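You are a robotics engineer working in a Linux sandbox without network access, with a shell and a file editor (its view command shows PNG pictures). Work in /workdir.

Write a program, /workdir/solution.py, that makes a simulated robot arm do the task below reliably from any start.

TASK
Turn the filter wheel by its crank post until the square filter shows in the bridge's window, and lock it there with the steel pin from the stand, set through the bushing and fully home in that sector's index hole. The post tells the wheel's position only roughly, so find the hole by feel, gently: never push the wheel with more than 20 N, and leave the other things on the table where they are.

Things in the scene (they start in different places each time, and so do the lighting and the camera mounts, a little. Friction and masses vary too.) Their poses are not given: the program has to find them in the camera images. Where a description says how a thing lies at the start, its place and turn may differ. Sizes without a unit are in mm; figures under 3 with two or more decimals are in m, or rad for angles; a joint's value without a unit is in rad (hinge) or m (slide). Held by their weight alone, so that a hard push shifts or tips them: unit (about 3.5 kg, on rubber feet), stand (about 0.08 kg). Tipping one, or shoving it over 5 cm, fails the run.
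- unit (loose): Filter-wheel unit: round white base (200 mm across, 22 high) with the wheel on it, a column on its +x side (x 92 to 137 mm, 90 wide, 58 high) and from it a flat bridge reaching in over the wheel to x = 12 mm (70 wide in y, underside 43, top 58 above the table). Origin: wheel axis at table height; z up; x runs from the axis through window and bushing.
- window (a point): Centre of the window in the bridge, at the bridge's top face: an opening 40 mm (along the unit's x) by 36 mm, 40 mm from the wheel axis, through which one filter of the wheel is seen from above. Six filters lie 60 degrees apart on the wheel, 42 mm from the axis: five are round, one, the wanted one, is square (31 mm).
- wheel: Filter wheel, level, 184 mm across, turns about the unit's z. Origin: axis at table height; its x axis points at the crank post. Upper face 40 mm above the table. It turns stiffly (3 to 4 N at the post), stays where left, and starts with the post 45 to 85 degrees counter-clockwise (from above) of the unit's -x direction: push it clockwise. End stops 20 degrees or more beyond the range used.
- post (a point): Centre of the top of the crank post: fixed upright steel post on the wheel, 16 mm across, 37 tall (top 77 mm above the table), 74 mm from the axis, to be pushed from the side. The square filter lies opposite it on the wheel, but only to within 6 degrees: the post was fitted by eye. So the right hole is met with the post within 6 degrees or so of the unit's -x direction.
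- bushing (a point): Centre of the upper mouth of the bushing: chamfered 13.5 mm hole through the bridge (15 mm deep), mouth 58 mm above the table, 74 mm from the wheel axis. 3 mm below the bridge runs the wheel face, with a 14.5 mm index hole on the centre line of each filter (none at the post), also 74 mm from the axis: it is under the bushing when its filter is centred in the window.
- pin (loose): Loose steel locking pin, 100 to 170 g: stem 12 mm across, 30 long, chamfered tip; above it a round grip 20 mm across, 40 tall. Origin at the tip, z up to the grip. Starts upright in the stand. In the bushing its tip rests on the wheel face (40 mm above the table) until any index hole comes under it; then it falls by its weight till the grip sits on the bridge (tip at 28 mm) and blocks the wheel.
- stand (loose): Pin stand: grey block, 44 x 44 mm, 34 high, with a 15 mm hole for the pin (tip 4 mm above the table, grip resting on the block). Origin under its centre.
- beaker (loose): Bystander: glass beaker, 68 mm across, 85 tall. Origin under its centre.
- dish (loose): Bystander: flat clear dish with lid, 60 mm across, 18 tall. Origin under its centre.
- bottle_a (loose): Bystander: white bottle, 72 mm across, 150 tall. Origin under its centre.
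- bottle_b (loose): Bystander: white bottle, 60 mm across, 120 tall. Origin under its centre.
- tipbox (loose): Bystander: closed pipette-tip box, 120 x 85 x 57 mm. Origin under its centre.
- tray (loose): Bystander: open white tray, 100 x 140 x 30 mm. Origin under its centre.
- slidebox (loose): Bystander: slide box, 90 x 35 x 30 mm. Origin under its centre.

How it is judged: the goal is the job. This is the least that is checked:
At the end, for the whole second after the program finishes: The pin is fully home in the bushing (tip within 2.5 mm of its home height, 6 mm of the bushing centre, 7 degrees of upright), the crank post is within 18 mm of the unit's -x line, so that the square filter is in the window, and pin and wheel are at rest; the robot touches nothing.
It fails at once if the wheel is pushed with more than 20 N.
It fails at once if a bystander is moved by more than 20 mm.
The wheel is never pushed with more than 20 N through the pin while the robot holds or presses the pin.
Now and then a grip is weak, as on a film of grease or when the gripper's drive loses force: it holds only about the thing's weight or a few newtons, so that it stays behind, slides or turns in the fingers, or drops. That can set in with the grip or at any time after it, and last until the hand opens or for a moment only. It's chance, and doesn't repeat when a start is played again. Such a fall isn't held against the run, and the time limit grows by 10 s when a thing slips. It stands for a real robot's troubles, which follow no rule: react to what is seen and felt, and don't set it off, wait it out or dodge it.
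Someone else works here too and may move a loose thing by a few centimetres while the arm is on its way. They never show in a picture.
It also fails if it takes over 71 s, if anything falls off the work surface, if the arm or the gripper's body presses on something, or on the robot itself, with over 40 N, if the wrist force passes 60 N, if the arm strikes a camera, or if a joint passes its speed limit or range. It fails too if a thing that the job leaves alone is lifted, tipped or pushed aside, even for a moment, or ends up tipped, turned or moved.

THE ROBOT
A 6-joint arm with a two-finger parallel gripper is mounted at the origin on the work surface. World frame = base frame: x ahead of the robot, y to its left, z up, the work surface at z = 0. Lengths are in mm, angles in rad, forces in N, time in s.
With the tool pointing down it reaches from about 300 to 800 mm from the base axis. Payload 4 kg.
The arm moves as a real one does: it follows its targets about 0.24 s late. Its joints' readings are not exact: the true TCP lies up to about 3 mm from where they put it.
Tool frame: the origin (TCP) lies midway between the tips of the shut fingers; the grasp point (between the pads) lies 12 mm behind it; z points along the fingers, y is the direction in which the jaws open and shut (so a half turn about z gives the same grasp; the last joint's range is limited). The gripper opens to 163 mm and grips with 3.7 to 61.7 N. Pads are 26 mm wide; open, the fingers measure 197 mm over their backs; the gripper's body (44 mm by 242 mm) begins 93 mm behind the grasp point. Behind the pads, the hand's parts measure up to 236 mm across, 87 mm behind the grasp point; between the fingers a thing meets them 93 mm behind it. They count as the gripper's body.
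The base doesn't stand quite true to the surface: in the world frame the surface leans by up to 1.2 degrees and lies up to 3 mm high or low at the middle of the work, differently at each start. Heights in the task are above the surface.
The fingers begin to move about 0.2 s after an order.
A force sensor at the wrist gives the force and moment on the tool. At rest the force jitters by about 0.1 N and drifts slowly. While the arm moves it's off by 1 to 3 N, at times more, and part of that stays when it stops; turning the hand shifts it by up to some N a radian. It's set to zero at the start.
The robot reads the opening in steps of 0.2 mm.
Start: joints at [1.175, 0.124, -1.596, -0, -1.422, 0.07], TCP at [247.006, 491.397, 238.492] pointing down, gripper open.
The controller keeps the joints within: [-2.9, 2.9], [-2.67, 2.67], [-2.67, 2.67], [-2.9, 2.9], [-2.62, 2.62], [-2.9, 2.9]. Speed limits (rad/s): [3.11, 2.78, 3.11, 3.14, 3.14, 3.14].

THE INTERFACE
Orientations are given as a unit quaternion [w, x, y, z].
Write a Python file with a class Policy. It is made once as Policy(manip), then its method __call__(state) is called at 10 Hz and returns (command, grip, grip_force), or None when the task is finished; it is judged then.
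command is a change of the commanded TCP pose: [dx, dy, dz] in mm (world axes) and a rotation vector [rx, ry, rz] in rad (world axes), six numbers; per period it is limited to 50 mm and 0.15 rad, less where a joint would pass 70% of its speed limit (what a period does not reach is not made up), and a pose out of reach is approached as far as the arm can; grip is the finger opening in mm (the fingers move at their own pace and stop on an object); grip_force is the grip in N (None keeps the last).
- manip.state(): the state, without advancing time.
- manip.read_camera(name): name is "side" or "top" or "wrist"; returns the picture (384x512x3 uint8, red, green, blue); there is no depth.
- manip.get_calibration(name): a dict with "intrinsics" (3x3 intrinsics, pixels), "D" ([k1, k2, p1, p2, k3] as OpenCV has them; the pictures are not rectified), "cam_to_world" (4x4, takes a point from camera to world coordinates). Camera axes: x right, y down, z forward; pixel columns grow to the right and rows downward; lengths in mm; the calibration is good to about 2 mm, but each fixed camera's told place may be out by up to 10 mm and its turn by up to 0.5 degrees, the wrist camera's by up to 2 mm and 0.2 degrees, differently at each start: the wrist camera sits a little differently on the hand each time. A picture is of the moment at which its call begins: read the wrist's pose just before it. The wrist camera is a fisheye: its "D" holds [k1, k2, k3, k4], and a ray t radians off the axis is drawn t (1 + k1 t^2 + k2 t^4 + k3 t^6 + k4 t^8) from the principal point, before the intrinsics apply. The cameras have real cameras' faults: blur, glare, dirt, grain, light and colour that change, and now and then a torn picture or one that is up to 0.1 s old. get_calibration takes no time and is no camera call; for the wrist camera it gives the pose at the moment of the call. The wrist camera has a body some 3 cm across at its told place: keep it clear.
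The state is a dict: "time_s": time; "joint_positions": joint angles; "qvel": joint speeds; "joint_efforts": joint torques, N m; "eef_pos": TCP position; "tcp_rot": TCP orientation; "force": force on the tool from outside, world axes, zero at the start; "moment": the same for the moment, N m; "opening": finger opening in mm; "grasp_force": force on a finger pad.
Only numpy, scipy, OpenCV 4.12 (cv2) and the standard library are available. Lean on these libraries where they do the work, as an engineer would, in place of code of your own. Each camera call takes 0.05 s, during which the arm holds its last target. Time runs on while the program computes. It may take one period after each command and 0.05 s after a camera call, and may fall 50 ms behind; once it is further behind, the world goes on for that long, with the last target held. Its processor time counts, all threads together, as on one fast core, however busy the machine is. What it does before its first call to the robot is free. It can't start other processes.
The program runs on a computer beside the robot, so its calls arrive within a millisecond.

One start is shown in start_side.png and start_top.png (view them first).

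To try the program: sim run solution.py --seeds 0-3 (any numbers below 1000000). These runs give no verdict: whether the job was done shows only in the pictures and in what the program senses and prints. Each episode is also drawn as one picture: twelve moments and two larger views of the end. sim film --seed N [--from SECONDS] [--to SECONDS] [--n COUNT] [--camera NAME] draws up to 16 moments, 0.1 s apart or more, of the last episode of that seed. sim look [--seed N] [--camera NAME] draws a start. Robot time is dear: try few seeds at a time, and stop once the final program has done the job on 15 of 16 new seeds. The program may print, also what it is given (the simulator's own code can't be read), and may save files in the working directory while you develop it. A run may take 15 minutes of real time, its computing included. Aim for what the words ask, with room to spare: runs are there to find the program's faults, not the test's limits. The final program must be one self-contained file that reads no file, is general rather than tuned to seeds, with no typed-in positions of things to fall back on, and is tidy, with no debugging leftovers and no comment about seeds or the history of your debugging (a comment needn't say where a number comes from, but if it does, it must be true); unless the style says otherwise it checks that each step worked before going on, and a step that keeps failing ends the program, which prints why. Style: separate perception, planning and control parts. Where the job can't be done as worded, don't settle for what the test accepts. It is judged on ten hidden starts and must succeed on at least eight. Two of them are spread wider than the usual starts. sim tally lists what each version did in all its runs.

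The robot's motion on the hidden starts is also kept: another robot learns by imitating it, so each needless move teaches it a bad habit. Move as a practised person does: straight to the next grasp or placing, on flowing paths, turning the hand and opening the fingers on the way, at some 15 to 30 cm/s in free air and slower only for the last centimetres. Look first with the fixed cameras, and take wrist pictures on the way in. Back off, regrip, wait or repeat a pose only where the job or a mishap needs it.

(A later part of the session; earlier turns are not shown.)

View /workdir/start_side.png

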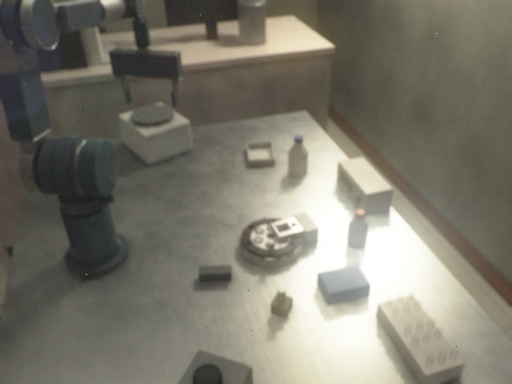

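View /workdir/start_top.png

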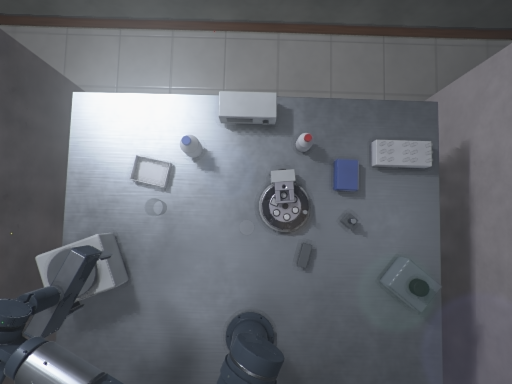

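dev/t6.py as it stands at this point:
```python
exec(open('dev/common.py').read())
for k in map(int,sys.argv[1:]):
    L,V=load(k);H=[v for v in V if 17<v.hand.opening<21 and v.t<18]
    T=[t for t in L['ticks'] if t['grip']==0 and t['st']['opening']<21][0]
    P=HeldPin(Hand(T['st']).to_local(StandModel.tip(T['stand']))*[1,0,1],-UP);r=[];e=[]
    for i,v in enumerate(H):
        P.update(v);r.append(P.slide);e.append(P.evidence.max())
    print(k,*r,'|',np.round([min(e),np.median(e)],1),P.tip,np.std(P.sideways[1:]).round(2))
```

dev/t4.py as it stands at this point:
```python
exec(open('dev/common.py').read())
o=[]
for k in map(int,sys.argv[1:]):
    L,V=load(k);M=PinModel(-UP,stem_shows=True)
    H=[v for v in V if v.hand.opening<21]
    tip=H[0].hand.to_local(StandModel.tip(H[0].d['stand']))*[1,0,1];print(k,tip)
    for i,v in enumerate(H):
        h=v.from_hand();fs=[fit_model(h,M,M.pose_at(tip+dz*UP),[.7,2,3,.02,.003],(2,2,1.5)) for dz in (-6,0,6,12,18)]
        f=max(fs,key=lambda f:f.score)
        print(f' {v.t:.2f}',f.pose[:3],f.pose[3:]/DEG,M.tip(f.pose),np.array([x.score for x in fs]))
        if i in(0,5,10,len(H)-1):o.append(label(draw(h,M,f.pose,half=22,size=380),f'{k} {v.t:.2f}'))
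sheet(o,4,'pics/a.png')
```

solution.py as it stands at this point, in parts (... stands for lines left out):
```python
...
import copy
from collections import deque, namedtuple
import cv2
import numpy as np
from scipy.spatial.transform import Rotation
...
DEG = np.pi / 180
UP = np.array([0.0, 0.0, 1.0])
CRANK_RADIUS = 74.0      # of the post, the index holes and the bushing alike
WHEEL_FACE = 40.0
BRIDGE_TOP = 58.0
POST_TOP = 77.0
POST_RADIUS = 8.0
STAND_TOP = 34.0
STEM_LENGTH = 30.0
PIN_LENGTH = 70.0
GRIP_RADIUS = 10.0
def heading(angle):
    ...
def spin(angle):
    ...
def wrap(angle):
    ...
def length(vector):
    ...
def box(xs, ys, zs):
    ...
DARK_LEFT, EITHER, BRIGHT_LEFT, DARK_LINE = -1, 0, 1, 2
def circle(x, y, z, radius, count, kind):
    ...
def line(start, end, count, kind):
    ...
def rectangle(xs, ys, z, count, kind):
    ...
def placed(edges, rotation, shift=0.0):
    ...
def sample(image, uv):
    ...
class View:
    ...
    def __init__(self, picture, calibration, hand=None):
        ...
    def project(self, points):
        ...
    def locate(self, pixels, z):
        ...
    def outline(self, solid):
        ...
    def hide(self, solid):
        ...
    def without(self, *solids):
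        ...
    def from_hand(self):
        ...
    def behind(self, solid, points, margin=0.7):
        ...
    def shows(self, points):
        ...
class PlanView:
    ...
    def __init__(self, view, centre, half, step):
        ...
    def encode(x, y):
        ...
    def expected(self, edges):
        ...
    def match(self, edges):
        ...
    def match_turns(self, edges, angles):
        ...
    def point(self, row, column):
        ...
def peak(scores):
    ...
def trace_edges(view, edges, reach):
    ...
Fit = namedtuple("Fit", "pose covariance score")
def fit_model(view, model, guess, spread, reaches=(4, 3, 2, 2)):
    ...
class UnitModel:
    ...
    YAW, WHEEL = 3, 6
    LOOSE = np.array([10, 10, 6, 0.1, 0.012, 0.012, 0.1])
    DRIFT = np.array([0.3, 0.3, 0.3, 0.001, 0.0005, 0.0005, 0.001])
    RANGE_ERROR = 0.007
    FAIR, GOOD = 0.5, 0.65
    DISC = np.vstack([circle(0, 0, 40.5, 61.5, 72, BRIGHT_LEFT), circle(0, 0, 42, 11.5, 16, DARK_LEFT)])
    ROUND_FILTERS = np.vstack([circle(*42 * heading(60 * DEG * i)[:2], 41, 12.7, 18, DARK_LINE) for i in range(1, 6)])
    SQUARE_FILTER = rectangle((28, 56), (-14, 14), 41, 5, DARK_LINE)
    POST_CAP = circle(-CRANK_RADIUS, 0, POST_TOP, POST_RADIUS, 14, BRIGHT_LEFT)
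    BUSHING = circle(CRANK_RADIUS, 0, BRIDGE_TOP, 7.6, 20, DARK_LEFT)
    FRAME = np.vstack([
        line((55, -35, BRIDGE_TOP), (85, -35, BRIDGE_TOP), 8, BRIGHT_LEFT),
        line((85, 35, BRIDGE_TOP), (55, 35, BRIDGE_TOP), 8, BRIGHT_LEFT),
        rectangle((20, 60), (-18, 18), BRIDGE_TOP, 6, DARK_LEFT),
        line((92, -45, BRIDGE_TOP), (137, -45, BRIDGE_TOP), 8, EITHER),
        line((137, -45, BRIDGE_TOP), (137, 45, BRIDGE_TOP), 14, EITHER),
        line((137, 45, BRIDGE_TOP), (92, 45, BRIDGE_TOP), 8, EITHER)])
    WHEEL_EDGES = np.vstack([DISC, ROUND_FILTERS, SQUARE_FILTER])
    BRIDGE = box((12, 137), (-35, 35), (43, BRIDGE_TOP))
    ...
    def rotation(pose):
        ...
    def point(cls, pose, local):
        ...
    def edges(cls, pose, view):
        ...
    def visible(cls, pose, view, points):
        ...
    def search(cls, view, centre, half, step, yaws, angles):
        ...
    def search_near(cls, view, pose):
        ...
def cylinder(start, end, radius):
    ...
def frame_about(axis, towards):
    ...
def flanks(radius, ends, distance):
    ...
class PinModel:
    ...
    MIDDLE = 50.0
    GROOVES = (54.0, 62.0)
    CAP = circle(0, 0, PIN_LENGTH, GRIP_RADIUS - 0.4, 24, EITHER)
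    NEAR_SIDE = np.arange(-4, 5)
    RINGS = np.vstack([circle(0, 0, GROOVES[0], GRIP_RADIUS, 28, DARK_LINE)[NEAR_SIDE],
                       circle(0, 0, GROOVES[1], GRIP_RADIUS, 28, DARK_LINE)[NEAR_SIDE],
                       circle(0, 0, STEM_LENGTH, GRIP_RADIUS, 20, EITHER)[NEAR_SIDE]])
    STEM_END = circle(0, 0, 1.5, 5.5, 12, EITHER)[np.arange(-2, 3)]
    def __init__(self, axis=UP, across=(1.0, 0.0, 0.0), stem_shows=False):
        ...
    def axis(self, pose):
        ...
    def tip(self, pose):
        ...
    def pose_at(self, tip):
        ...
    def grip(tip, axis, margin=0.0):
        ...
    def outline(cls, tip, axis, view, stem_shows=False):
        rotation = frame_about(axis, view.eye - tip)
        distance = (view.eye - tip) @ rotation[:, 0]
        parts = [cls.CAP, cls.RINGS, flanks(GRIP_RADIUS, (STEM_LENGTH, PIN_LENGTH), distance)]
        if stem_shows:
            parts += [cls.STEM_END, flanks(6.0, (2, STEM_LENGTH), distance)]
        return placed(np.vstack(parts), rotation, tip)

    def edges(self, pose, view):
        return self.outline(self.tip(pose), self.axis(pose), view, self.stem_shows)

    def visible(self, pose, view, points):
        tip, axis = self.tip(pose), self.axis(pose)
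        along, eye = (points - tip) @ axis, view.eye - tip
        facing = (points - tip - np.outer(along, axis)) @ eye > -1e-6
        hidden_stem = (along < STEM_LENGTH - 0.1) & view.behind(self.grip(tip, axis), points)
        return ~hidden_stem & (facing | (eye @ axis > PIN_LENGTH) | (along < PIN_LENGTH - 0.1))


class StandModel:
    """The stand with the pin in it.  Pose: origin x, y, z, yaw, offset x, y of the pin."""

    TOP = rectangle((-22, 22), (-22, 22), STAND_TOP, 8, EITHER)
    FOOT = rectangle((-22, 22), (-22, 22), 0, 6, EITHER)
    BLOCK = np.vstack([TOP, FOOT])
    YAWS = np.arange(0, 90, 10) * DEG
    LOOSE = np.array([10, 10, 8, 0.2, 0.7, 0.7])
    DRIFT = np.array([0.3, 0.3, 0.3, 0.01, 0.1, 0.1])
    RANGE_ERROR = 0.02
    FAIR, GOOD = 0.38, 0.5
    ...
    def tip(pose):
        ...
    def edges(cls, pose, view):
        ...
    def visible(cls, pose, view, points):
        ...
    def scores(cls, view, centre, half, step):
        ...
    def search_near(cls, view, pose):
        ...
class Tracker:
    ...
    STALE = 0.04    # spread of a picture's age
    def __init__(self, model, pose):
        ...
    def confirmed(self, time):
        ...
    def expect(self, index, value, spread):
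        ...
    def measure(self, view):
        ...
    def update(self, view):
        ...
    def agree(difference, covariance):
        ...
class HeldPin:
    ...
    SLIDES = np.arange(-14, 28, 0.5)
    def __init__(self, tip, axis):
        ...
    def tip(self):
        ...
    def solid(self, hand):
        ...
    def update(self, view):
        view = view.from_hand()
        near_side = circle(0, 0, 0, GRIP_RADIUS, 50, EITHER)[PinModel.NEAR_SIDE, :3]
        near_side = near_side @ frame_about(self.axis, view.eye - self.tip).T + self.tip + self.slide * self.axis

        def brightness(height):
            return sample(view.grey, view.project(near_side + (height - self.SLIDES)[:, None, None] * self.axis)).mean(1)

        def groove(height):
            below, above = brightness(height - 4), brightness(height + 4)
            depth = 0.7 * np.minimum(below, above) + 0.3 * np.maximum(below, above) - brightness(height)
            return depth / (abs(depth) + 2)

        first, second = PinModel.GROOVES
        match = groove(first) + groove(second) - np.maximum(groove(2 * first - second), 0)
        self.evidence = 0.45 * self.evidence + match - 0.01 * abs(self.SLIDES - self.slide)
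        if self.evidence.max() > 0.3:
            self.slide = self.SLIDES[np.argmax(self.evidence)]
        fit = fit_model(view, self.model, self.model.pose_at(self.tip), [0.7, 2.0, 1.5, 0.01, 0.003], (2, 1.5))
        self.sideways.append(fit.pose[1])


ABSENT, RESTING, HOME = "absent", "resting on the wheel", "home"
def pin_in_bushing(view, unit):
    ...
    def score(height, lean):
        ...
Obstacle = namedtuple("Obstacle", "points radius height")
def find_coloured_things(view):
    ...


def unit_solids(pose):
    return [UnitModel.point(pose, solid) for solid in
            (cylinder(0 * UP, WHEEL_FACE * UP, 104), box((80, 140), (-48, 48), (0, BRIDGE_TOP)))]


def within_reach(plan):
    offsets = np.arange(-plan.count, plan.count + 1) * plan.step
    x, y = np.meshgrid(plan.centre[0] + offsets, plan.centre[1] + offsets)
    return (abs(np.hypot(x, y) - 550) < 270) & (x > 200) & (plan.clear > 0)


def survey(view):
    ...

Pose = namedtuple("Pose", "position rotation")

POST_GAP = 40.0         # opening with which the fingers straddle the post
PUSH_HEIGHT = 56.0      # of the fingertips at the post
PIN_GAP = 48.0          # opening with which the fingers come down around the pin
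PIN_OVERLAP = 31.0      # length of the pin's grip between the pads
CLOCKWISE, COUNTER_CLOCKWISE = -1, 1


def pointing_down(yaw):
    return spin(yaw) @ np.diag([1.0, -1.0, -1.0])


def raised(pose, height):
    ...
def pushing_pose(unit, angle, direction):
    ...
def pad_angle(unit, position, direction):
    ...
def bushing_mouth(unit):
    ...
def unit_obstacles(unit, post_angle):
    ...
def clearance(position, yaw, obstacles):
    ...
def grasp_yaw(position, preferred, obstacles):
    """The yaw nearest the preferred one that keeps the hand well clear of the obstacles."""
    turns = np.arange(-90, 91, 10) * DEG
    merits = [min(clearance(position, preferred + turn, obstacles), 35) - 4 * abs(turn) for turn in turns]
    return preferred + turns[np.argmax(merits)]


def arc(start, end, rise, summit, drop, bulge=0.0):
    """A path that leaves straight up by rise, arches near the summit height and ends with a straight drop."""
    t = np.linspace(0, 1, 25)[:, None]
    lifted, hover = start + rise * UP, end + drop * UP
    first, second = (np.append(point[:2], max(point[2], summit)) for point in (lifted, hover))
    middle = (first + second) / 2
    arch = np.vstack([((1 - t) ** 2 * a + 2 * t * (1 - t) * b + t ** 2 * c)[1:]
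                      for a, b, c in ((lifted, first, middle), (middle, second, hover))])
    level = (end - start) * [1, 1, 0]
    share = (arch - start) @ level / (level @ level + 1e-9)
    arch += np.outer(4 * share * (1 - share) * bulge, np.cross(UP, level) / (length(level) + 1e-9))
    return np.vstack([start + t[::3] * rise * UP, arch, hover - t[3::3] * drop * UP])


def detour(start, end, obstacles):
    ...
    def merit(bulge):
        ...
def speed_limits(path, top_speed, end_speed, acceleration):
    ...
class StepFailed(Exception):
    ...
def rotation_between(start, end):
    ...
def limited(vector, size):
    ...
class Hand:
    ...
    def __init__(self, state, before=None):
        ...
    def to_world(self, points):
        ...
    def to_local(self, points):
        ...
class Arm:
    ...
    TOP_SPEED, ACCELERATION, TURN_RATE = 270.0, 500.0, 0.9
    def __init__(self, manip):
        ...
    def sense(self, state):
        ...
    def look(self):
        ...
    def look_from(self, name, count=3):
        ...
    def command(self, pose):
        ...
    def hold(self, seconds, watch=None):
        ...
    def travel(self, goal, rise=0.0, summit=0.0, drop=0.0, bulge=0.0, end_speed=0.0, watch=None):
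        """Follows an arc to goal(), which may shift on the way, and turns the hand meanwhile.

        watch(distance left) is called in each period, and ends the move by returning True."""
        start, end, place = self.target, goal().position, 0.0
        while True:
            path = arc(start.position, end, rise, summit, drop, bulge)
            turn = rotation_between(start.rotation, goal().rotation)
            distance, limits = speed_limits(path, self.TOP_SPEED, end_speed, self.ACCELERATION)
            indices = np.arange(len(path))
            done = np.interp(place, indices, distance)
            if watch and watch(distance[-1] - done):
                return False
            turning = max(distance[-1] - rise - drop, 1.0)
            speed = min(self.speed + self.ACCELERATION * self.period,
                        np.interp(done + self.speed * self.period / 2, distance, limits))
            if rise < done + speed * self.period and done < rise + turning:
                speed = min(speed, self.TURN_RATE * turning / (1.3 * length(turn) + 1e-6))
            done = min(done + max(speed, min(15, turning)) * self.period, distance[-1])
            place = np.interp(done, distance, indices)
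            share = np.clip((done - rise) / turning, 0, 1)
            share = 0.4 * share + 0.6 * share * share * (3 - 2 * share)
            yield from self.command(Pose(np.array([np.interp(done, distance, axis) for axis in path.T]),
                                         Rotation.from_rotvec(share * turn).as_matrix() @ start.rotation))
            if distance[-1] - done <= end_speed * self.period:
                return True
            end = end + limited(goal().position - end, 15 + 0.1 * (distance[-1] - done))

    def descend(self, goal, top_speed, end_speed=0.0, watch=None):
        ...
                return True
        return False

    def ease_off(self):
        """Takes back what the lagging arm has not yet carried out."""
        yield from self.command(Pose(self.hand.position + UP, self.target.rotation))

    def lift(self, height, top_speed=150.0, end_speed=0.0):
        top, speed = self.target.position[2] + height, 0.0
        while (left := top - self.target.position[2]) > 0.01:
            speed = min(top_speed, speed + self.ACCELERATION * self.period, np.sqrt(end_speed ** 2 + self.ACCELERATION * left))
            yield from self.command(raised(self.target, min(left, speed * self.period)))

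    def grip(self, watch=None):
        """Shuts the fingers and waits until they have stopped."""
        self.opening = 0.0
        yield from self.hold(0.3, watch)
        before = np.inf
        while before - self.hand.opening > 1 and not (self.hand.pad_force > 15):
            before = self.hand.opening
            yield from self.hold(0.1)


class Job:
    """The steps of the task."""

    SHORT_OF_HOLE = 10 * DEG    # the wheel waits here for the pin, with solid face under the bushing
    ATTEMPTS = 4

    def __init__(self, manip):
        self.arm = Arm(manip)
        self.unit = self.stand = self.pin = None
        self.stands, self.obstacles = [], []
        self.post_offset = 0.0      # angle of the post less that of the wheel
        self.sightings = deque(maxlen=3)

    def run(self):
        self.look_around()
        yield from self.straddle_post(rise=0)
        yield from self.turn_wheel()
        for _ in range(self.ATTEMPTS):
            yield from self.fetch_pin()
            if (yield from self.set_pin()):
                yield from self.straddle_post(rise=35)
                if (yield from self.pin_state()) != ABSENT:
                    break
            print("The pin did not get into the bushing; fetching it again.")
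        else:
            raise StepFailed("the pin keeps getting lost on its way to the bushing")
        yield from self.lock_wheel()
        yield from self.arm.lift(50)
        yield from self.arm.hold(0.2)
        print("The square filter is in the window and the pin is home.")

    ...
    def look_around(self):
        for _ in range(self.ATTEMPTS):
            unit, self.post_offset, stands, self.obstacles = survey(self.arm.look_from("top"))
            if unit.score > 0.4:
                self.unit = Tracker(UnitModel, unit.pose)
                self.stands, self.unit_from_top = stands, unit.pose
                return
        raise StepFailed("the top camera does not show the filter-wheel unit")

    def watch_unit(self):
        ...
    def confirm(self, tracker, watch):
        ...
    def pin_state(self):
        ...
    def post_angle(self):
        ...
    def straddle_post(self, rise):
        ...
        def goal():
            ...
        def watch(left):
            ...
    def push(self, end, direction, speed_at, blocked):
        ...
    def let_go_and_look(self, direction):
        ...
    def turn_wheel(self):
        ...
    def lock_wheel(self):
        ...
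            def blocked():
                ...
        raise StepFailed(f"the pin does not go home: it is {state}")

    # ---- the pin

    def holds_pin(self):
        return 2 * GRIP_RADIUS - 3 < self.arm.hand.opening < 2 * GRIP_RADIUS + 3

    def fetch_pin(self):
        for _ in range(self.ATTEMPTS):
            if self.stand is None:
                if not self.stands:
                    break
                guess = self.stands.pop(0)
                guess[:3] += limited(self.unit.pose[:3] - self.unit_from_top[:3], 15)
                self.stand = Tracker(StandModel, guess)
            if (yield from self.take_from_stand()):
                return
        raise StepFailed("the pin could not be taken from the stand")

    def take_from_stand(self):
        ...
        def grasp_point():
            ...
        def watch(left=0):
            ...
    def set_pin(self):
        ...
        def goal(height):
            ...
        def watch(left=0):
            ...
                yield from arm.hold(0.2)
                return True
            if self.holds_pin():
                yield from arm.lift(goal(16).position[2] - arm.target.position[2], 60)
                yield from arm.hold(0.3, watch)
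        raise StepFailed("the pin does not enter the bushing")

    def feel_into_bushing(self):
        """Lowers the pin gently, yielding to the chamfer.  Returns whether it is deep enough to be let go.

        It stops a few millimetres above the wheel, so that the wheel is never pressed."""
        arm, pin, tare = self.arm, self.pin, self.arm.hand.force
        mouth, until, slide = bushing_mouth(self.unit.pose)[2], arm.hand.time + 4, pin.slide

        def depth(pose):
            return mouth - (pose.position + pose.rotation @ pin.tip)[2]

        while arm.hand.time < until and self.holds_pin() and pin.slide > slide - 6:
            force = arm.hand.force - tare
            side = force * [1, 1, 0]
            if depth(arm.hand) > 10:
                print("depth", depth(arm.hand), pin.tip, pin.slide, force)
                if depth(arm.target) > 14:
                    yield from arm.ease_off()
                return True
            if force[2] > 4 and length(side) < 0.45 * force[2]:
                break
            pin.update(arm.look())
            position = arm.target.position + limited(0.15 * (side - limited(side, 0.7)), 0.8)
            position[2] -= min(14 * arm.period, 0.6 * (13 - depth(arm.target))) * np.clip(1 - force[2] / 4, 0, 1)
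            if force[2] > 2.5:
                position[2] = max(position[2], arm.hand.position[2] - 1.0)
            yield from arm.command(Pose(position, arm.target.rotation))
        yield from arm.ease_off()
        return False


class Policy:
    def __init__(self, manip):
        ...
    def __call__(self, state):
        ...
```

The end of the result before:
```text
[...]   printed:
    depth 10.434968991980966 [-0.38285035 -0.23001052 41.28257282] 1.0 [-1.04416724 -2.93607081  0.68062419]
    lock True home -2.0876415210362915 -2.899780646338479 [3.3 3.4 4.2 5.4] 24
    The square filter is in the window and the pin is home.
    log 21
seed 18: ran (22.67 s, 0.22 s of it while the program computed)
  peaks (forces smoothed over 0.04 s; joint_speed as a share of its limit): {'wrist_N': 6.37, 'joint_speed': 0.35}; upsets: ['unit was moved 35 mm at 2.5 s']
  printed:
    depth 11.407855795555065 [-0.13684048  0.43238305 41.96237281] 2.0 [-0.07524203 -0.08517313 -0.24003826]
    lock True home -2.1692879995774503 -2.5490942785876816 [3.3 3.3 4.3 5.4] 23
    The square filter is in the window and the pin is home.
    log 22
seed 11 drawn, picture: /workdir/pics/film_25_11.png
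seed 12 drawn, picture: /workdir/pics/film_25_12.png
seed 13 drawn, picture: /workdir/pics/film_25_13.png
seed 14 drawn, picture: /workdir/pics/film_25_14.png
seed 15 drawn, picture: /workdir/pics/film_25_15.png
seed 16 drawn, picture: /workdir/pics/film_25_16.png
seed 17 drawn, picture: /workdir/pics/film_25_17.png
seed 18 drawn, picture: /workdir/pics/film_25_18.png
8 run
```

```bash
cd /workdir; python3 - <<'E'
exec(open('dev/ed.py').read())
rep('''class StandModel:''','''class LyingPinModel(PinModel):
    """A dropped pin.  The first lean is a turn about the vertical."""

    LOOSE = np.array([10, 10, 6, 0.15, 0.03])
    DRIFT = np.array([0.5, 0.5, 0.3, 0.02, 0.005])
    RANGE_ERROR = 0.03
    FAIR, GOOD = 0.42, 0.55
    SHAPE = np.vstack([rectangle((-20, 20), (-10, 10), 0, 8, EITHER)[:24],
                       rectangle((-50, -20), (-6, 6), 0, 6, EITHER)[np.r_[0:6, 12:24:1]],
                       line((4, -7, 0), (4, 7, 0), 4, EITHER), line((12, -7, 0), (12, 7, 0), 4, EITHER)])

    def __init__(self, direction):
        super().__init__(heading(direction), heading(direction + np.pi / 2), stem_shows=True)

    @classmethod
    def search(cls, view, centre, half, count):
        """The best fits of a pin whose axis lies level with the centre, each with its model."""
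        plan = PlanView(view, centre, half, 2.0)
        directions = np.arange(0, 360, 10) * DEG
        maps = np.array([plan.match(placed(cls.SHAPE, spin(direction))) for direction in directions])
        scores, found = maps.max(0), []
        for _ in range(count):
            row, column = peak(scores)
            cv2.circle(scores, (int(column), int(row)), 4, -1, -1)
            model = cls(directions[np.argmax(maps[:, row, column])])
            found.append((model, fit_model(view, model, [*plan.point(row, column), 0, 0], cls.LOOSE * [1, 1, 0.3, 1, 1], (3, 2, 1.5))))
        return found

    def search_near(self, view, pose):
        plan = PlanView(view, pose[:3], 90, 2.0)
        direction = np.arctan2(*self.axis(pose)[1::-1])
        return np.array([*plan.point(*peak(plan.match(placed(self.SHAPE, spin(direction))))), *pose[3:]])


class StandModel:''')
rep("np.r_[0:6, 12:24:1]","np.r_[0:6, 12:24]")
save()
E
cat > dev/t8.py <<'E'
exec(open('dev/common.py').read())
o=[]
for k in (5,6,7,8):
    L,V=load(k);t0=[f for f in L['fixed'] if f['name']=='top'][1]['t']
    for t in (t0+.3,t0+1.3,99):
        v=at(V,t);u=v.d['unit'];t1=time.time()
        F=LyingPinModel.search(v.without(*unit_solids(u)),v.eye*[1,1,0]+(u[2]+10)*UP,300,20)+LyingPinModel.search(v,u[:3]+50*UP,130,12)
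        F.sort(key=lambda x:-x[1].score);G=[]
        for m,f in F:
            if all(length(f.pose[:2]-g.pose[:2])>35 for _,g in G):G.append((m,f))
        print(k,round(time.time()-t1,2),[(f.pose[:3].round().tolist(),round(f.score,2)) for m,f in G[:3]])
        for m,f in G[:2]:o.append(label(draw(v,m,f.pose,half=28,size=320),f'{k} {f.score:.2f}'))
sheet(o,6,'pics/a.png')
E
OMP_NUM_THREADS=1 python3 dev/t8.py
```

View /workdir/pics/a.png

```text
5 0.72 [([593.0, 121.0, 50.0], 0.47), ([638.0, 134.0, 50.0], 0.45), ([630.0, 185.0, 50.0], 0.44)]
5 0.73 [([515.0, 156.0, 50.0], 0.7), ([600.0, 163.0, 50.0], 0.49), ([601.0, 362.0, 10.0], 0.46)]
5 0.75 [([516.0, 156.0, 50.0], 0.7), ([598.0, 109.0, 50.0], 0.48), ([630.0, 185.0, 50.0], 0.46)]
6 0.73 [([562.0, 345.0, 10.0], 0.56), ([674.0, 466.0, 10.0], 0.5), ([571.0, 168.0, 50.0], 0.5)]
6 0.71 [([562.0, 346.0, 10.0], 0.62), ([674.0, 466.0, 10.0], 0.51), ([567.0, 124.0, 50.0], 0.51)]
6 0.69 [([564.0, 354.0, 10.0], 0.57), ([581.0, 424.0, 10.0], 0.52), ([637.0, 352.0, 10.0], 0.52)]
7 0.68 [([703.0, -226.0, 10.0], 0.51), ([647.0, -70.0, 50.0], 0.39), ([599.0, -64.0, 50.0], 0.39)]
7 0.69 [([654.0, -18.0, 50.0], 0.4), ([647.0, -70.0, 50.0], 0.39), ([623.0, -44.0, 50.0], 0.37)]
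7 0.71 [([650.0, 3.0, 50.0], 0.46), ([551.0, -65.0, 50.0], 0.43), ([647.0, -70.0, 50.0], 0.42)]
8 0.71 [([725.0, -88.0, 10.0], 0.54), ([837.0, -14.0, 10.0], 0.47), ([662.0, 94.0, 50.0], 0.44)]
8 0.73 [([762.0, -127.0, 10.0], 0.63), ([836.0, -15.0, 10.0], 0.47), ([693.0, 55.0, 50.0], 0.46)]
8 0.74 [([762.0, -127.0, 10.0], 0.63), ([836.0, -13.0, 10.0], 0.5), ([690.0, 66.0, 50.0], 0.48)]
```

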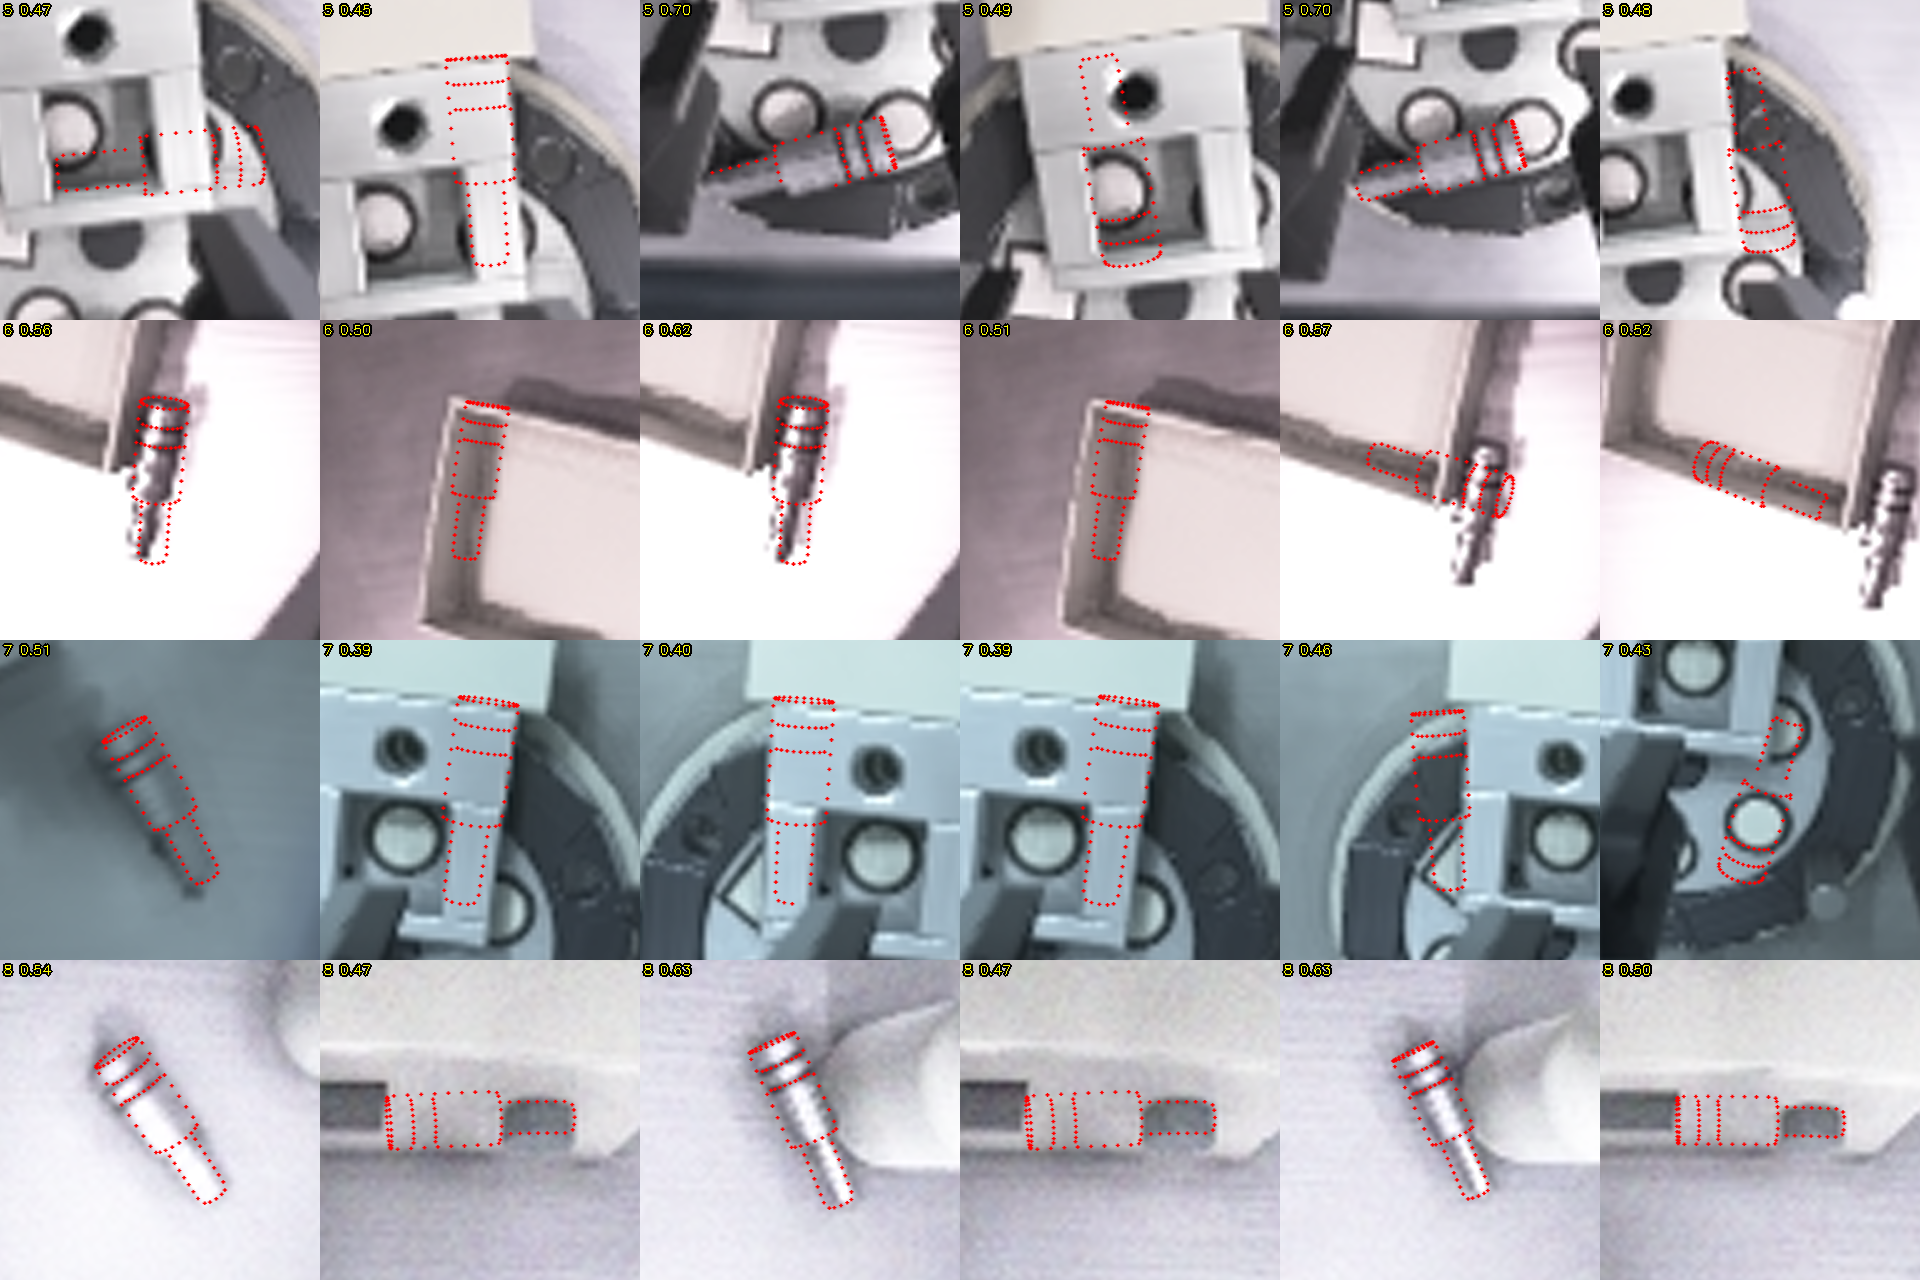

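```bash
cd /workdir; python3 -c "
exec(open('dev/common.py').read())
o=[]
L,V=load(7);t0=[f for f in L['fixed'] if f['name']=='top'][1]['t']
for t in np.arange(t0+.2,t0+3.4,.4):o.append(crop(at(V,t),226,60,240,170,2))
sheet(o,4,'pics/a.png')
for k in range(9,23):
    L,V=load(k);print(k,L['ticks'][-1]['unit'][4:6]/DEG,[(round(t['st']['time_s'],2),round(t['st']['grasp_force'],1)) for t in L['ticks'] if t['grip']==0 and t['st']['opening']<21 and abs(t['st']['grasp_force']-35)>1])
"
```

View /workdir/pics/a.png

```text
9 [0.35 0.8 ] []
10 [0.78 0.63] []
11 [-0.27  0.23] []
12 [-0.24  0.16] [(9.14, 26.2), (9.24, 3.7)]
13 [-0.17  0.47] [(9.42, 26.2), (9.52, 3.5)]
14 [-0.27  0.13] []
15 [-0.1   0.33] []
16 [ 0.97 -0.07] []
17 [ 0.84 -0.11] []
18 [0.28 0.26] []
19 [0.51 0.41] []
20 [ 0.15 -0.11] []
21 [0.56 0.65] []
22 [1.26 0.22] []
```

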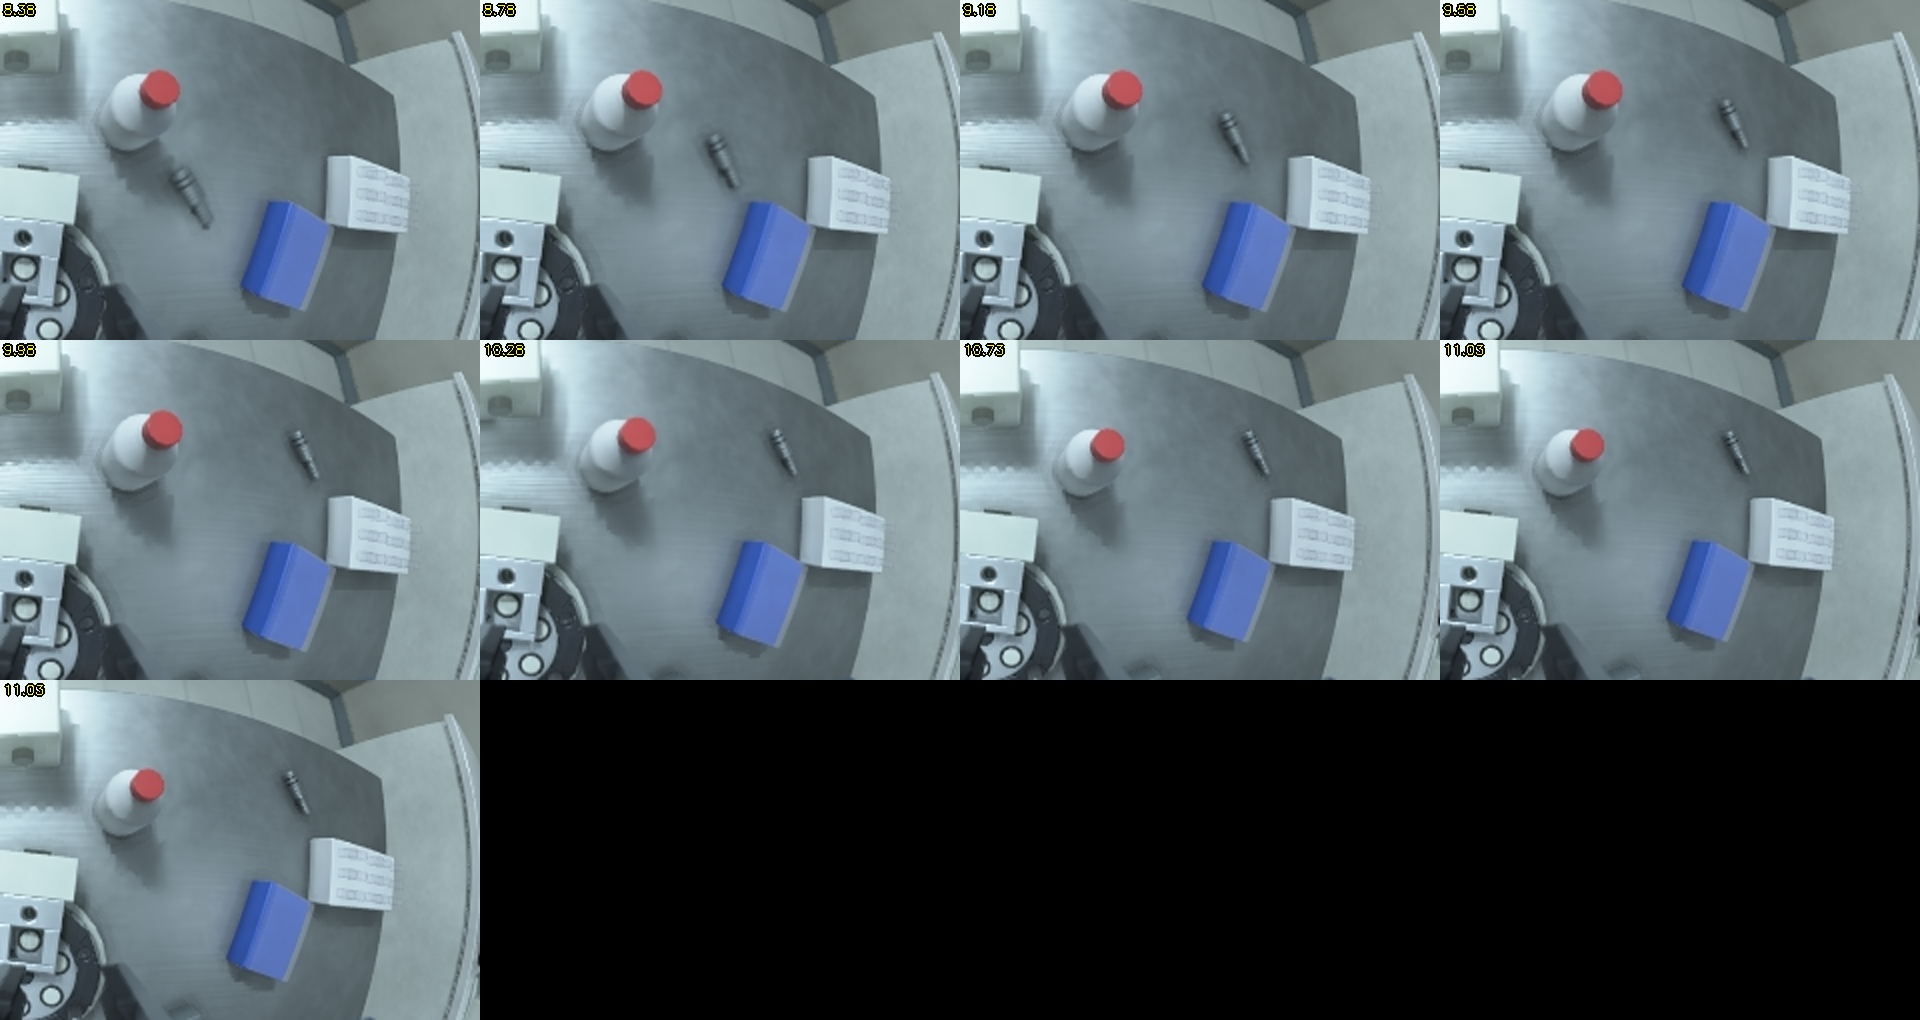

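```bash
cd /workdir; python3 - <<'E'
exec(open('dev/ed.py').read())
# ---- perception
rep('''    def edges(self, pose, view):
        return self.outline(''','''    @classmethod
    def groove_match(cls, view, tip, axis, slides):
        """How well (up to 2) the grip's two grooves show, were the pin slid towards its tip by each amount."""
        near_side = circle(0, 0, 0, GRIP_RADIUS, 50, EITHER)[cls.NEAR_SIDE, :3] @ frame_about(axis, view.eye - tip).T

        def brightness(height):
            return sample(view.grey, view.project(tip + near_side + (height - slides)[:, None, None] * axis)).mean(1)

        def groove(height):
            below, above = brightness(height - 4), brightness(height + 4)
            depth = 0.7 * np.minimum(below, above) + 0.3 * np.maximum(below, above) - brightness(height)
            return depth / (abs(depth) + 2)

        first, second = cls.GROOVES
        return groove(first) + groove(second) - np.maximum(groove(2 * first - second), 0)

    def edges(self, pose, view):
        return self.outline(''')
between("        near_side = circle(0, 0, 0, GRIP_RADIUS, 50, EITHER)[PinModel","        self.evidence = 0.45",'''        match = PinModel.groove_match(view, self.tip + self.slide * self.axis, self.axis, self.SLIDES)
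''')
between("    @classmethod\n    def search(cls, view, centre, half, count)","    def search_near(self",'''    @classmethod
    def search(cls, view, centre, half, count):
        """The likeliest pins whose axis lies level with the centre, as (merit, model, pose)."""
        plan = PlanView(view, centre, half, 2.0)
        directions = np.arange(0, 360, 10) * DEG
        maps = np.array([plan.match(placed(cls.SHAPE, spin(direction))) for direction in directions])
        scores, found = maps.max(0), []
        for _ in range(count):
            row, column = peak(scores)
            cv2.circle(scores, (int(column), int(row)), 4, -1, -1)
            model = cls(directions[np.argmax(maps[:, row, column])])
            fit = fit_model(view, model, [*plan.point(row, column), 0, 0], cls.LOOSE, (3, 2, 1.5))
            grooves = cls.groove_match(view, model.tip(fit.pose), model.axis(fit.pose), np.arange(-1.5, 2))
            found.append((fit.score + 0.15 * grooves.max(), model, fit.pose))
        return found

''')
rep("LOOSE = np.array([10, 10, 6, 0.15, 0.03])","LOOSE = np.array([10, 10, 2.5, 0.15, 0.03])")
rep('''def within_reach(plan):''','''def find_lying_pin(view, unit):
    """A dropped pin on the table, the wheel or the bridge, as (model, pose), or None."""
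    below = (view.eye - unit[:3]) @ UnitModel.rotation(unit) * [1, 1, 0]
    found = LyingPinModel.search(view.without(*unit_solids(unit)), UnitModel.point(unit, below + GRIP_RADIUS * UP), 300, 20)
    for centre, half, count in (([0, 0, WHEEL_FACE], 130, 12), ([75, 0, BRIDGE_TOP], 90, 4)):
        found += LyingPinModel.search(view, UnitModel.point(unit, centre) + GRIP_RADIUS * UP, half, count)
    merit, model, pose = max(found, key=lambda candidate: candidate[0])
    return (model, pose) if merit > 0.65 else None


def within_reach(plan):''')
# ---- planning
rep('''def arc(start''','''def lying_grasp(tip, axis):
    """Takes a lying pin with the fingers slanted towards its tip, so that the hand can stand it up."""
    level = axis * [1, 1, 0] / length(axis[:2])
    fingers = -level * np.sin(SLANT) - UP * np.cos(SLANT)
    wrist_can_turn = level @ tip > np.cos(135 * DEG) * length(tip[:2])
    return Pose(tip + 40 * axis, frame_about(fingers, level if wrist_can_turn else -level))


def room_beside(pose, obstacles):
    """Whether the fingers, and the slanted hand above them, keep off the obstacles at a lying pin."""
    hand = np.vstack([box((-13, 13), (-33, 33), (0, -30, -60)), box((-22, 22), np.linspace(-121, 121, 9), [-100])])
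    hand = pose.position + hand @ pose.rotation.T
    return all(np.linalg.norm((point - o.points)[:, :2], axis=1).min() > o.radius + 4
               for o in obstacles for point in hand if point[2] < o.height + 5)


def upright_rotation(axis, mouth, yaw, obstacles):
    """The hand's rotation that stands a held pin up over the bushing.

    A slanted hand leans to the side, where the wrist is freest, and away from the bottles."""
    if axis[2] < -0.99:
        return pointing_down(yaw)

    def room(lean):
        body = mouth + np.outer([100, 200], lean)
        return min([length((o.points[0] - point)[:2]) for o in obstacles if o.height > 100 for point in body], default=0)

    lean = max((heading(yaw + turn) for turn in (-110 * DEG, 110 * DEG)), key=room)
    return frame_about(UP, lean) @ frame_about(axis, -UP).T


def arc(start''')
rep('''CLOCKWISE, COUNTER_CLOCKWISE = -1, 1
''','''LYING_GAP = 34.0        # opening with which they come down around a dropped pin
SLANT = 30 * DEG        # of the fingers at a dropped pin
CLOCKWISE, COUNTER_CLOCKWISE = -1, 1
''')
# ---- control
rep("15 + 0.1 * (distance","8 + 0.05 * (distance")
between("    def lift(self","class Job:",'''    def lift(self, height, top_speed=150.0, end_speed=0.0):
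        top, speed = self.target.position[2] + height, 0.0
        while (left := top - self.target.position[2]) > 0.01:
            speed = min(top_speed, speed + self.ACCELERATION * self.period, np.sqrt(end_speed ** 2 + self.ACCELERATION * left))
            yield from self.command(raised(self.target, min(left, speed * self.period)))

    def settle(self, watch=None):
        """Comes to rest and takes the pose reached as the target, in case a joint's limit cut a move short."""
        yield from self.hold(0.9, watch)
        self.target = Pose(self.hand.position, self.hand.rotation)

    def grip(self):
        """Shuts the fingers and waits until they have stopped."""
        self.opening = 0.0
        yield from self.hold(0.3)
        before = np.inf
        while before - self.hand.opening > 1 and not self.grips_firmly():
            before = self.hand.opening
            yield from self.hold(0.1)

    def grips_firmly(self):
        return self.hand.pad_force > 0.4 * self.grip_force

    def release(self, opening):
        self.opening = opening
        yield from self.hold(0.4)


''')
between("        for _ in range(self.ATTEMPTS):\n            yield from self.fetch_pin()","        yield from self.lock_wheel()",'''        yield from self.fetch_pin()
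        for attempt in range(self.ATTEMPTS):
            if (yield from self.set_pin()):
                yield from self.straddle_post(rise=35)
                if (yield from self.pin_state()) != ABSENT:
                    break
            if attempt == self.ATTEMPTS - 1:
                raise StepFailed("the pin keeps getting lost on its way to the bushing")
            yield from self.recover_pin()
''')
rep("self.stands, self.unit_from_top = stands, unit.pose\n","".strip()+"self.stands = stands\n")
rep("unit, self.post_offset, stands, self.obstacles","unit, self.post_offset, self.stands, self.obstacles")
rep("                self.stands = stands\n","")
between("    def fetch_pin","    def feel_into_bushing",'''    def pin_tip(self):
        return self.arm.hand.to_world(self.pin.tip)

    def fetch_pin(self):
        """Tries the places where the top camera saw something like the stand, the likeliest first."""
        for guess in self.stands:
            self.stand = Tracker(StandModel, guess + [0, 0, self.unit.pose[2], 0, 0, 0])
            if (yield from self.take_from_stand()):
                return
            if self.pin is not None:
                return (yield from self.pick_up_dropped_pin())
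        raise StepFailed("the wrist camera does not show the stand with its pin")

    def recover_pin(self):
        print("The pin has slipped from the fingers.")
        over_stand = length((self.pin_tip() - self.stand.pose[:3])[:2]) < 40
        if not (over_stand and (yield from self.take_from_stand())):
            yield from self.pick_up_dropped_pin()

    def take_from_stand(self):
        """Draws the pin from the stand, gripping anew if it slides.  Returns False if it is not there."""
        arm, stand, unit = self.arm, self.stand, self.unit.pose
        arm.opening = PIN_GAP

        def goal():
            return Pose(StandModel.tip(stand.pose) + (PIN_LENGTH - PIN_OVERLAP) * UP, rotation)

        def watch(left=0):
            if left < 220:
                stand.update(arm.look())

        place = stand.pose[:3] + (STAND_TOP + 8) * UP
        rotation = pointing_down(grasp_yaw(place, unit[UnitModel.YAW], self.obstacles + unit_obstacles(unit, self.post_angle())))
        yield from arm.travel(lambda: raised(goal(), 58), max(0, 92 - arm.target.position[2]), 140, 10,
                              detour(arm.target.position, place, self.obstacles), 70, watch)
        for _ in range(self.ATTEMPTS):
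            if not (yield from self.confirm(stand, watch)):
                return False
            if not (yield from arm.descend(goal, 80, 10, watch)):
                yield from arm.lift(40)
                continue
            yield from arm.hold(0.1, watch)
            yield from arm.grip()
            if not self.holds_pin():
                yield from arm.release(PIN_GAP)
                return False
            self.pin = HeldPin(arm.hand.to_local(StandModel.tip(stand.pose)) * [1, 0, 1], -UP)
            if arm.grips_firmly() and (yield from self.draw_pin_out()):
                return True
            print("The grip on the pin is weak; gripping again.")
            if self.holds_pin():
                yield from arm.ease_off()
                yield from arm.hold(0.3, lambda: self.pin.update(arm.look()))
                yield from arm.descend(lambda: raised(goal(), self.pin.slide + 8), 40)
            yield from arm.release(PIN_GAP)
        raise StepFailed("the pin keeps slipping at the stand")

    def draw_pin_out(self):
        """Lifts until the tip is sure to clear the stand.  Returns False if the pin stays behind."""
        arm, pin = self.arm, self.pin
        clear, speed = self.stand.pose[2] + STAND_TOP + 12, 0.0
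        while arm.target.position[2] - pin.tip[2] < clear:
            pin.update(arm.look())
            if not self.holds_pin() or pin.slide > 9:
                return False
            speed = min(speed + 25, 120)
            yield from arm.command(raised(arm.target, speed * arm.period))
        return True

    def look_for_dropped_pin(self):
        """Looks down from where the pin was lost, and then from a few places around."""
        arm, lost_at = self.arm, self.pin_tip()
        arm.opening = LYING_GAP
        for shift in ((-60, 0), (-60, 0), (-200, 0), (-60, -220), (-60, 220)):
            level = lost_at[:2] + shift
            view_point = Pose(np.append(level * np.clip(length(level), 330, 740) / length(level), 170), pointing_down(0))
            yield from arm.travel(lambda: view_point, max(0, 100 - arm.target.position[2]), 170)
            yield from arm.settle(self.watch_unit)
            found = find_lying_pin(arm.look(), self.unit.pose)
            yield from arm.command(arm.target)
            if found:
                lying = Tracker(*found)
                if (yield from self.confirm(lying, lambda: lying.update(arm.look()))):
                    return lying
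        raise StepFailed("the dropped pin is nowhere to be seen")

    def pick_up_dropped_pin(self):
        arm = self.arm
        for _ in range(self.ATTEMPTS):
            lying = yield from self.look_for_dropped_pin()

            def goal():
                return lying_grasp(lying.model.tip(lying.pose), lying.model.axis(lying.pose))

            def watch(left=0):
                lying.update(arm.look())

            if not 280 < length(goal().position[:2]) < 820:
                raise StepFailed("the dropped pin has rolled out of reach")
            if not room_beside(goal(), self.obstacles + unit_obstacles(self.unit.pose, self.post_angle())):
                raise StepFailed("the dropped pin lies too close to something for the fingers")
            yield from arm.travel(lambda: raised(goal(), 55), 0, 150, 10, 0, 0, watch)
            yield from arm.settle(watch)
            if not (yield from self.confirm(lying, watch)):
                continue
            if (yield from arm.descend(lambda: raised(goal(), 30), 50, 15, watch)):
                yield from arm.descend(goal, 15, 10, watch)
            yield from arm.hold(0.3)
            if length(arm.hand.position - goal().position) > 6:
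                raise StepFailed("the fingers cannot get down beside the dropped pin")
            yield from arm.grip()
            if self.holds_pin():
                axis = lying.model.axis(lying.pose) @ arm.hand.rotation * [1, 0, 1]
                self.pin = HeldPin(arm.hand.to_local(lying.model.tip(lying.pose)) * [1, 0, 1], axis / length(axis))
                yield from arm.lift(130 - arm.target.position[2], 120, 60)
                return
            yield from arm.release(LYING_GAP)
        raise StepFailed("the dropped pin could not be picked up")

    def set_pin(self):
        """Carries the pin over and lets it go in the bushing.  Returns False if it is lost on the way."""
        arm, pin, unit = self.arm, self.pin, self.unit.pose
        rotation = upright_rotation(pin.axis, bushing_mouth(unit), unit[UnitModel.YAW], self.obstacles)
        slanted, aim = rotation[2, 2] > -0.99, np.zeros(3)

        def goal(height):
            return Pose(bushing_mouth(self.unit.pose) + aim + height * UP - rotation @ pin.tip, rotation)

        def watch(left=0):
            if left < 220:
                view = arm.look()
                pin.update(view)
                self.unit.update(view.without(pin.solid(arm.hand)))
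            return not self.holds_pin()

        yield from arm.travel(lambda: goal(35 if slanted else 20), 0, 180 if slanted else 140, 5,
                              detour(arm.target.position, goal(0).position, self.obstacles), 0 if slanted else 40, watch)
        if slanted:
            yield from arm.settle(watch)
        # A pin that has turned between the pads is off in the plane of the pads.
        for offset in (0, 4, -4, 8, -8, 0):
            aim = offset * np.cross(rotation[:, 1], UP)
            if not self.holds_pin():
                break
            if not (yield from self.confirm(self.unit, watch)):
                raise StepFailed("the wrist camera does not show the unit")
            if (yield from arm.descend(lambda: goal(3), 40, 10, watch)) and (yield from self.feel_into_bushing()):
                break
            if self.holds_pin():
                yield from arm.lift(goal(16).position[2] - arm.target.position[2], 60)
                yield from arm.hold(0.3, watch)
        else:
            raise StepFailed("the pin does not enter the bushing")
        arm.opening = POST_GAP
        yield from arm.hold(0.2)
        if slanted:
            yield from arm.hold(0.2)
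            yield from arm.lift(70)
        return length((self.pin_tip() - bushing_mouth(self.unit.pose))[:2]) < 15

''')
save()
E
cat > dev/t8.py <<'E'
exec(open('dev/common.py').read())
for k in (5,6,7,8,15,16):
    L,V=load(k);t0=[f for f in L['fixed'] if f['name']=='top'][1]['t'] if k<9 else 10
    for t in (t0+.3,t0+1.3,t0+2):
        v=at(V,t);u=v.d['unit'];t1=time.time()
        F=LyingPinModel.search(v.without(*unit_solids(u)),v.eye*[1,1,0]+(u[2]+10)*UP,300,20)+LyingPinModel.search(v,u[:3]+50*UP,130,12)
        F.sort(key=lambda x:-x[0]);G=[]
        for s,m,f in F:
            if all(length(f[:2]-g[:2])>35 for _,g in G):G.append((s,f))
        print(k,[(f[:3].round().tolist(),round(float(s),2)) for s,f in G[:3]])
E
OMP_NUM_THREADS=1 python3 dev/t8.py
```

```text
5 [([602.0, 361.0, 10.0], 0.68), ([586.0, 166.0, 50.0], 0.66), ([943.0, 147.0, 10.0], 0.6)]
5 [([515.0, 156.0, 50.0], 0.99), ([600.0, 163.0, 50.0], 0.76), ([601.0, 362.0, 10.0], 0.7)]
5 [([599.0, 163.0, 50.0], 0.77), ([693.0, 214.0, 10.0], 0.67), ([533.0, 359.0, 10.0], 0.53)]
6 [([562.0, 345.0, 10.0], 0.82), ([505.0, 171.0, 50.0], 0.74), ([674.0, 466.0, 10.0], 0.73)]
6 [([562.0, 346.0, 10.0], 0.9), ([505.0, 172.0, 50.0], 0.73), ([674.0, 466.0, 10.0], 0.73)]
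6 [([562.0, 345.0, 10.0], 0.81), ([573.0, 169.0, 50.0], 0.68), ([674.0, 465.0, 10.0], 0.68)]
7 [([703.0, -226.0, 10.0], 0.79), ([888.0, -76.0, 10.0], 0.53), ([599.0, -64.0, 50.0], 0.42)]
7 [([583.0, -67.0, 50.0], 0.57), ([654.0, -18.0, 50.0], 0.55), ([647.0, -70.0, 50.0], 0.42)]
7 [([605.0, -65.0, 50.0], 0.49), ([653.0, -17.0, 50.0], 0.48), ([647.0, -70.0, 50.0], 0.41)]
8 [([725.0, -88.0, 10.0], 0.83), ([636.0, 117.0, 50.0], 0.64), ([790.0, -236.0, 10.0], 0.64)]
8 [([762.0, -128.0, 10.0], 0.92), ([644.0, 40.0, 50.0], 0.62), ([784.0, -236.0, 10.0], 0.58)]
8 [([762.0, -127.0, 10.0], 0.91), ([643.0, 40.0, 50.0], 0.63), ([636.0, 116.0, 50.0], 0.63)]
15 [([485.0, 52.0, 49.0], 0.68), ([483.0, 328.0, 9.0], 0.65), ([490.0, 11.0, 50.0], 0.63)]
15 [([508.0, -18.0, 50.0], 0.54), ([867.0, 15.0, 10.0], 0.44), ([569.0, -5.0, 50.0], 0.38)]
15 [([548.0, 7.0, 50.0], 0.49), ([875.0, 15.0, 10.0], 0.49), ([660.0, 335.0, 10.0], 0.47)]
16 [([693.0, -348.0, 9.0], 0.52), ([628.0, -235.0, 9.0], 0.4), ([921.0, -85.0, 9.0], 0.34)]
16 [([639.0, -248.0, 9.0], 0.4), ([649.0, 39.0, 49.0], 0.4), ([848.0, 48.0, 9.0], 0.31)]
16 [([678.0, 154.0, 51.0], 0.55), ([835.0, -61.0, 11.0], 0.45), ([661.0, 80.0, 51.0], 0.4)]
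```

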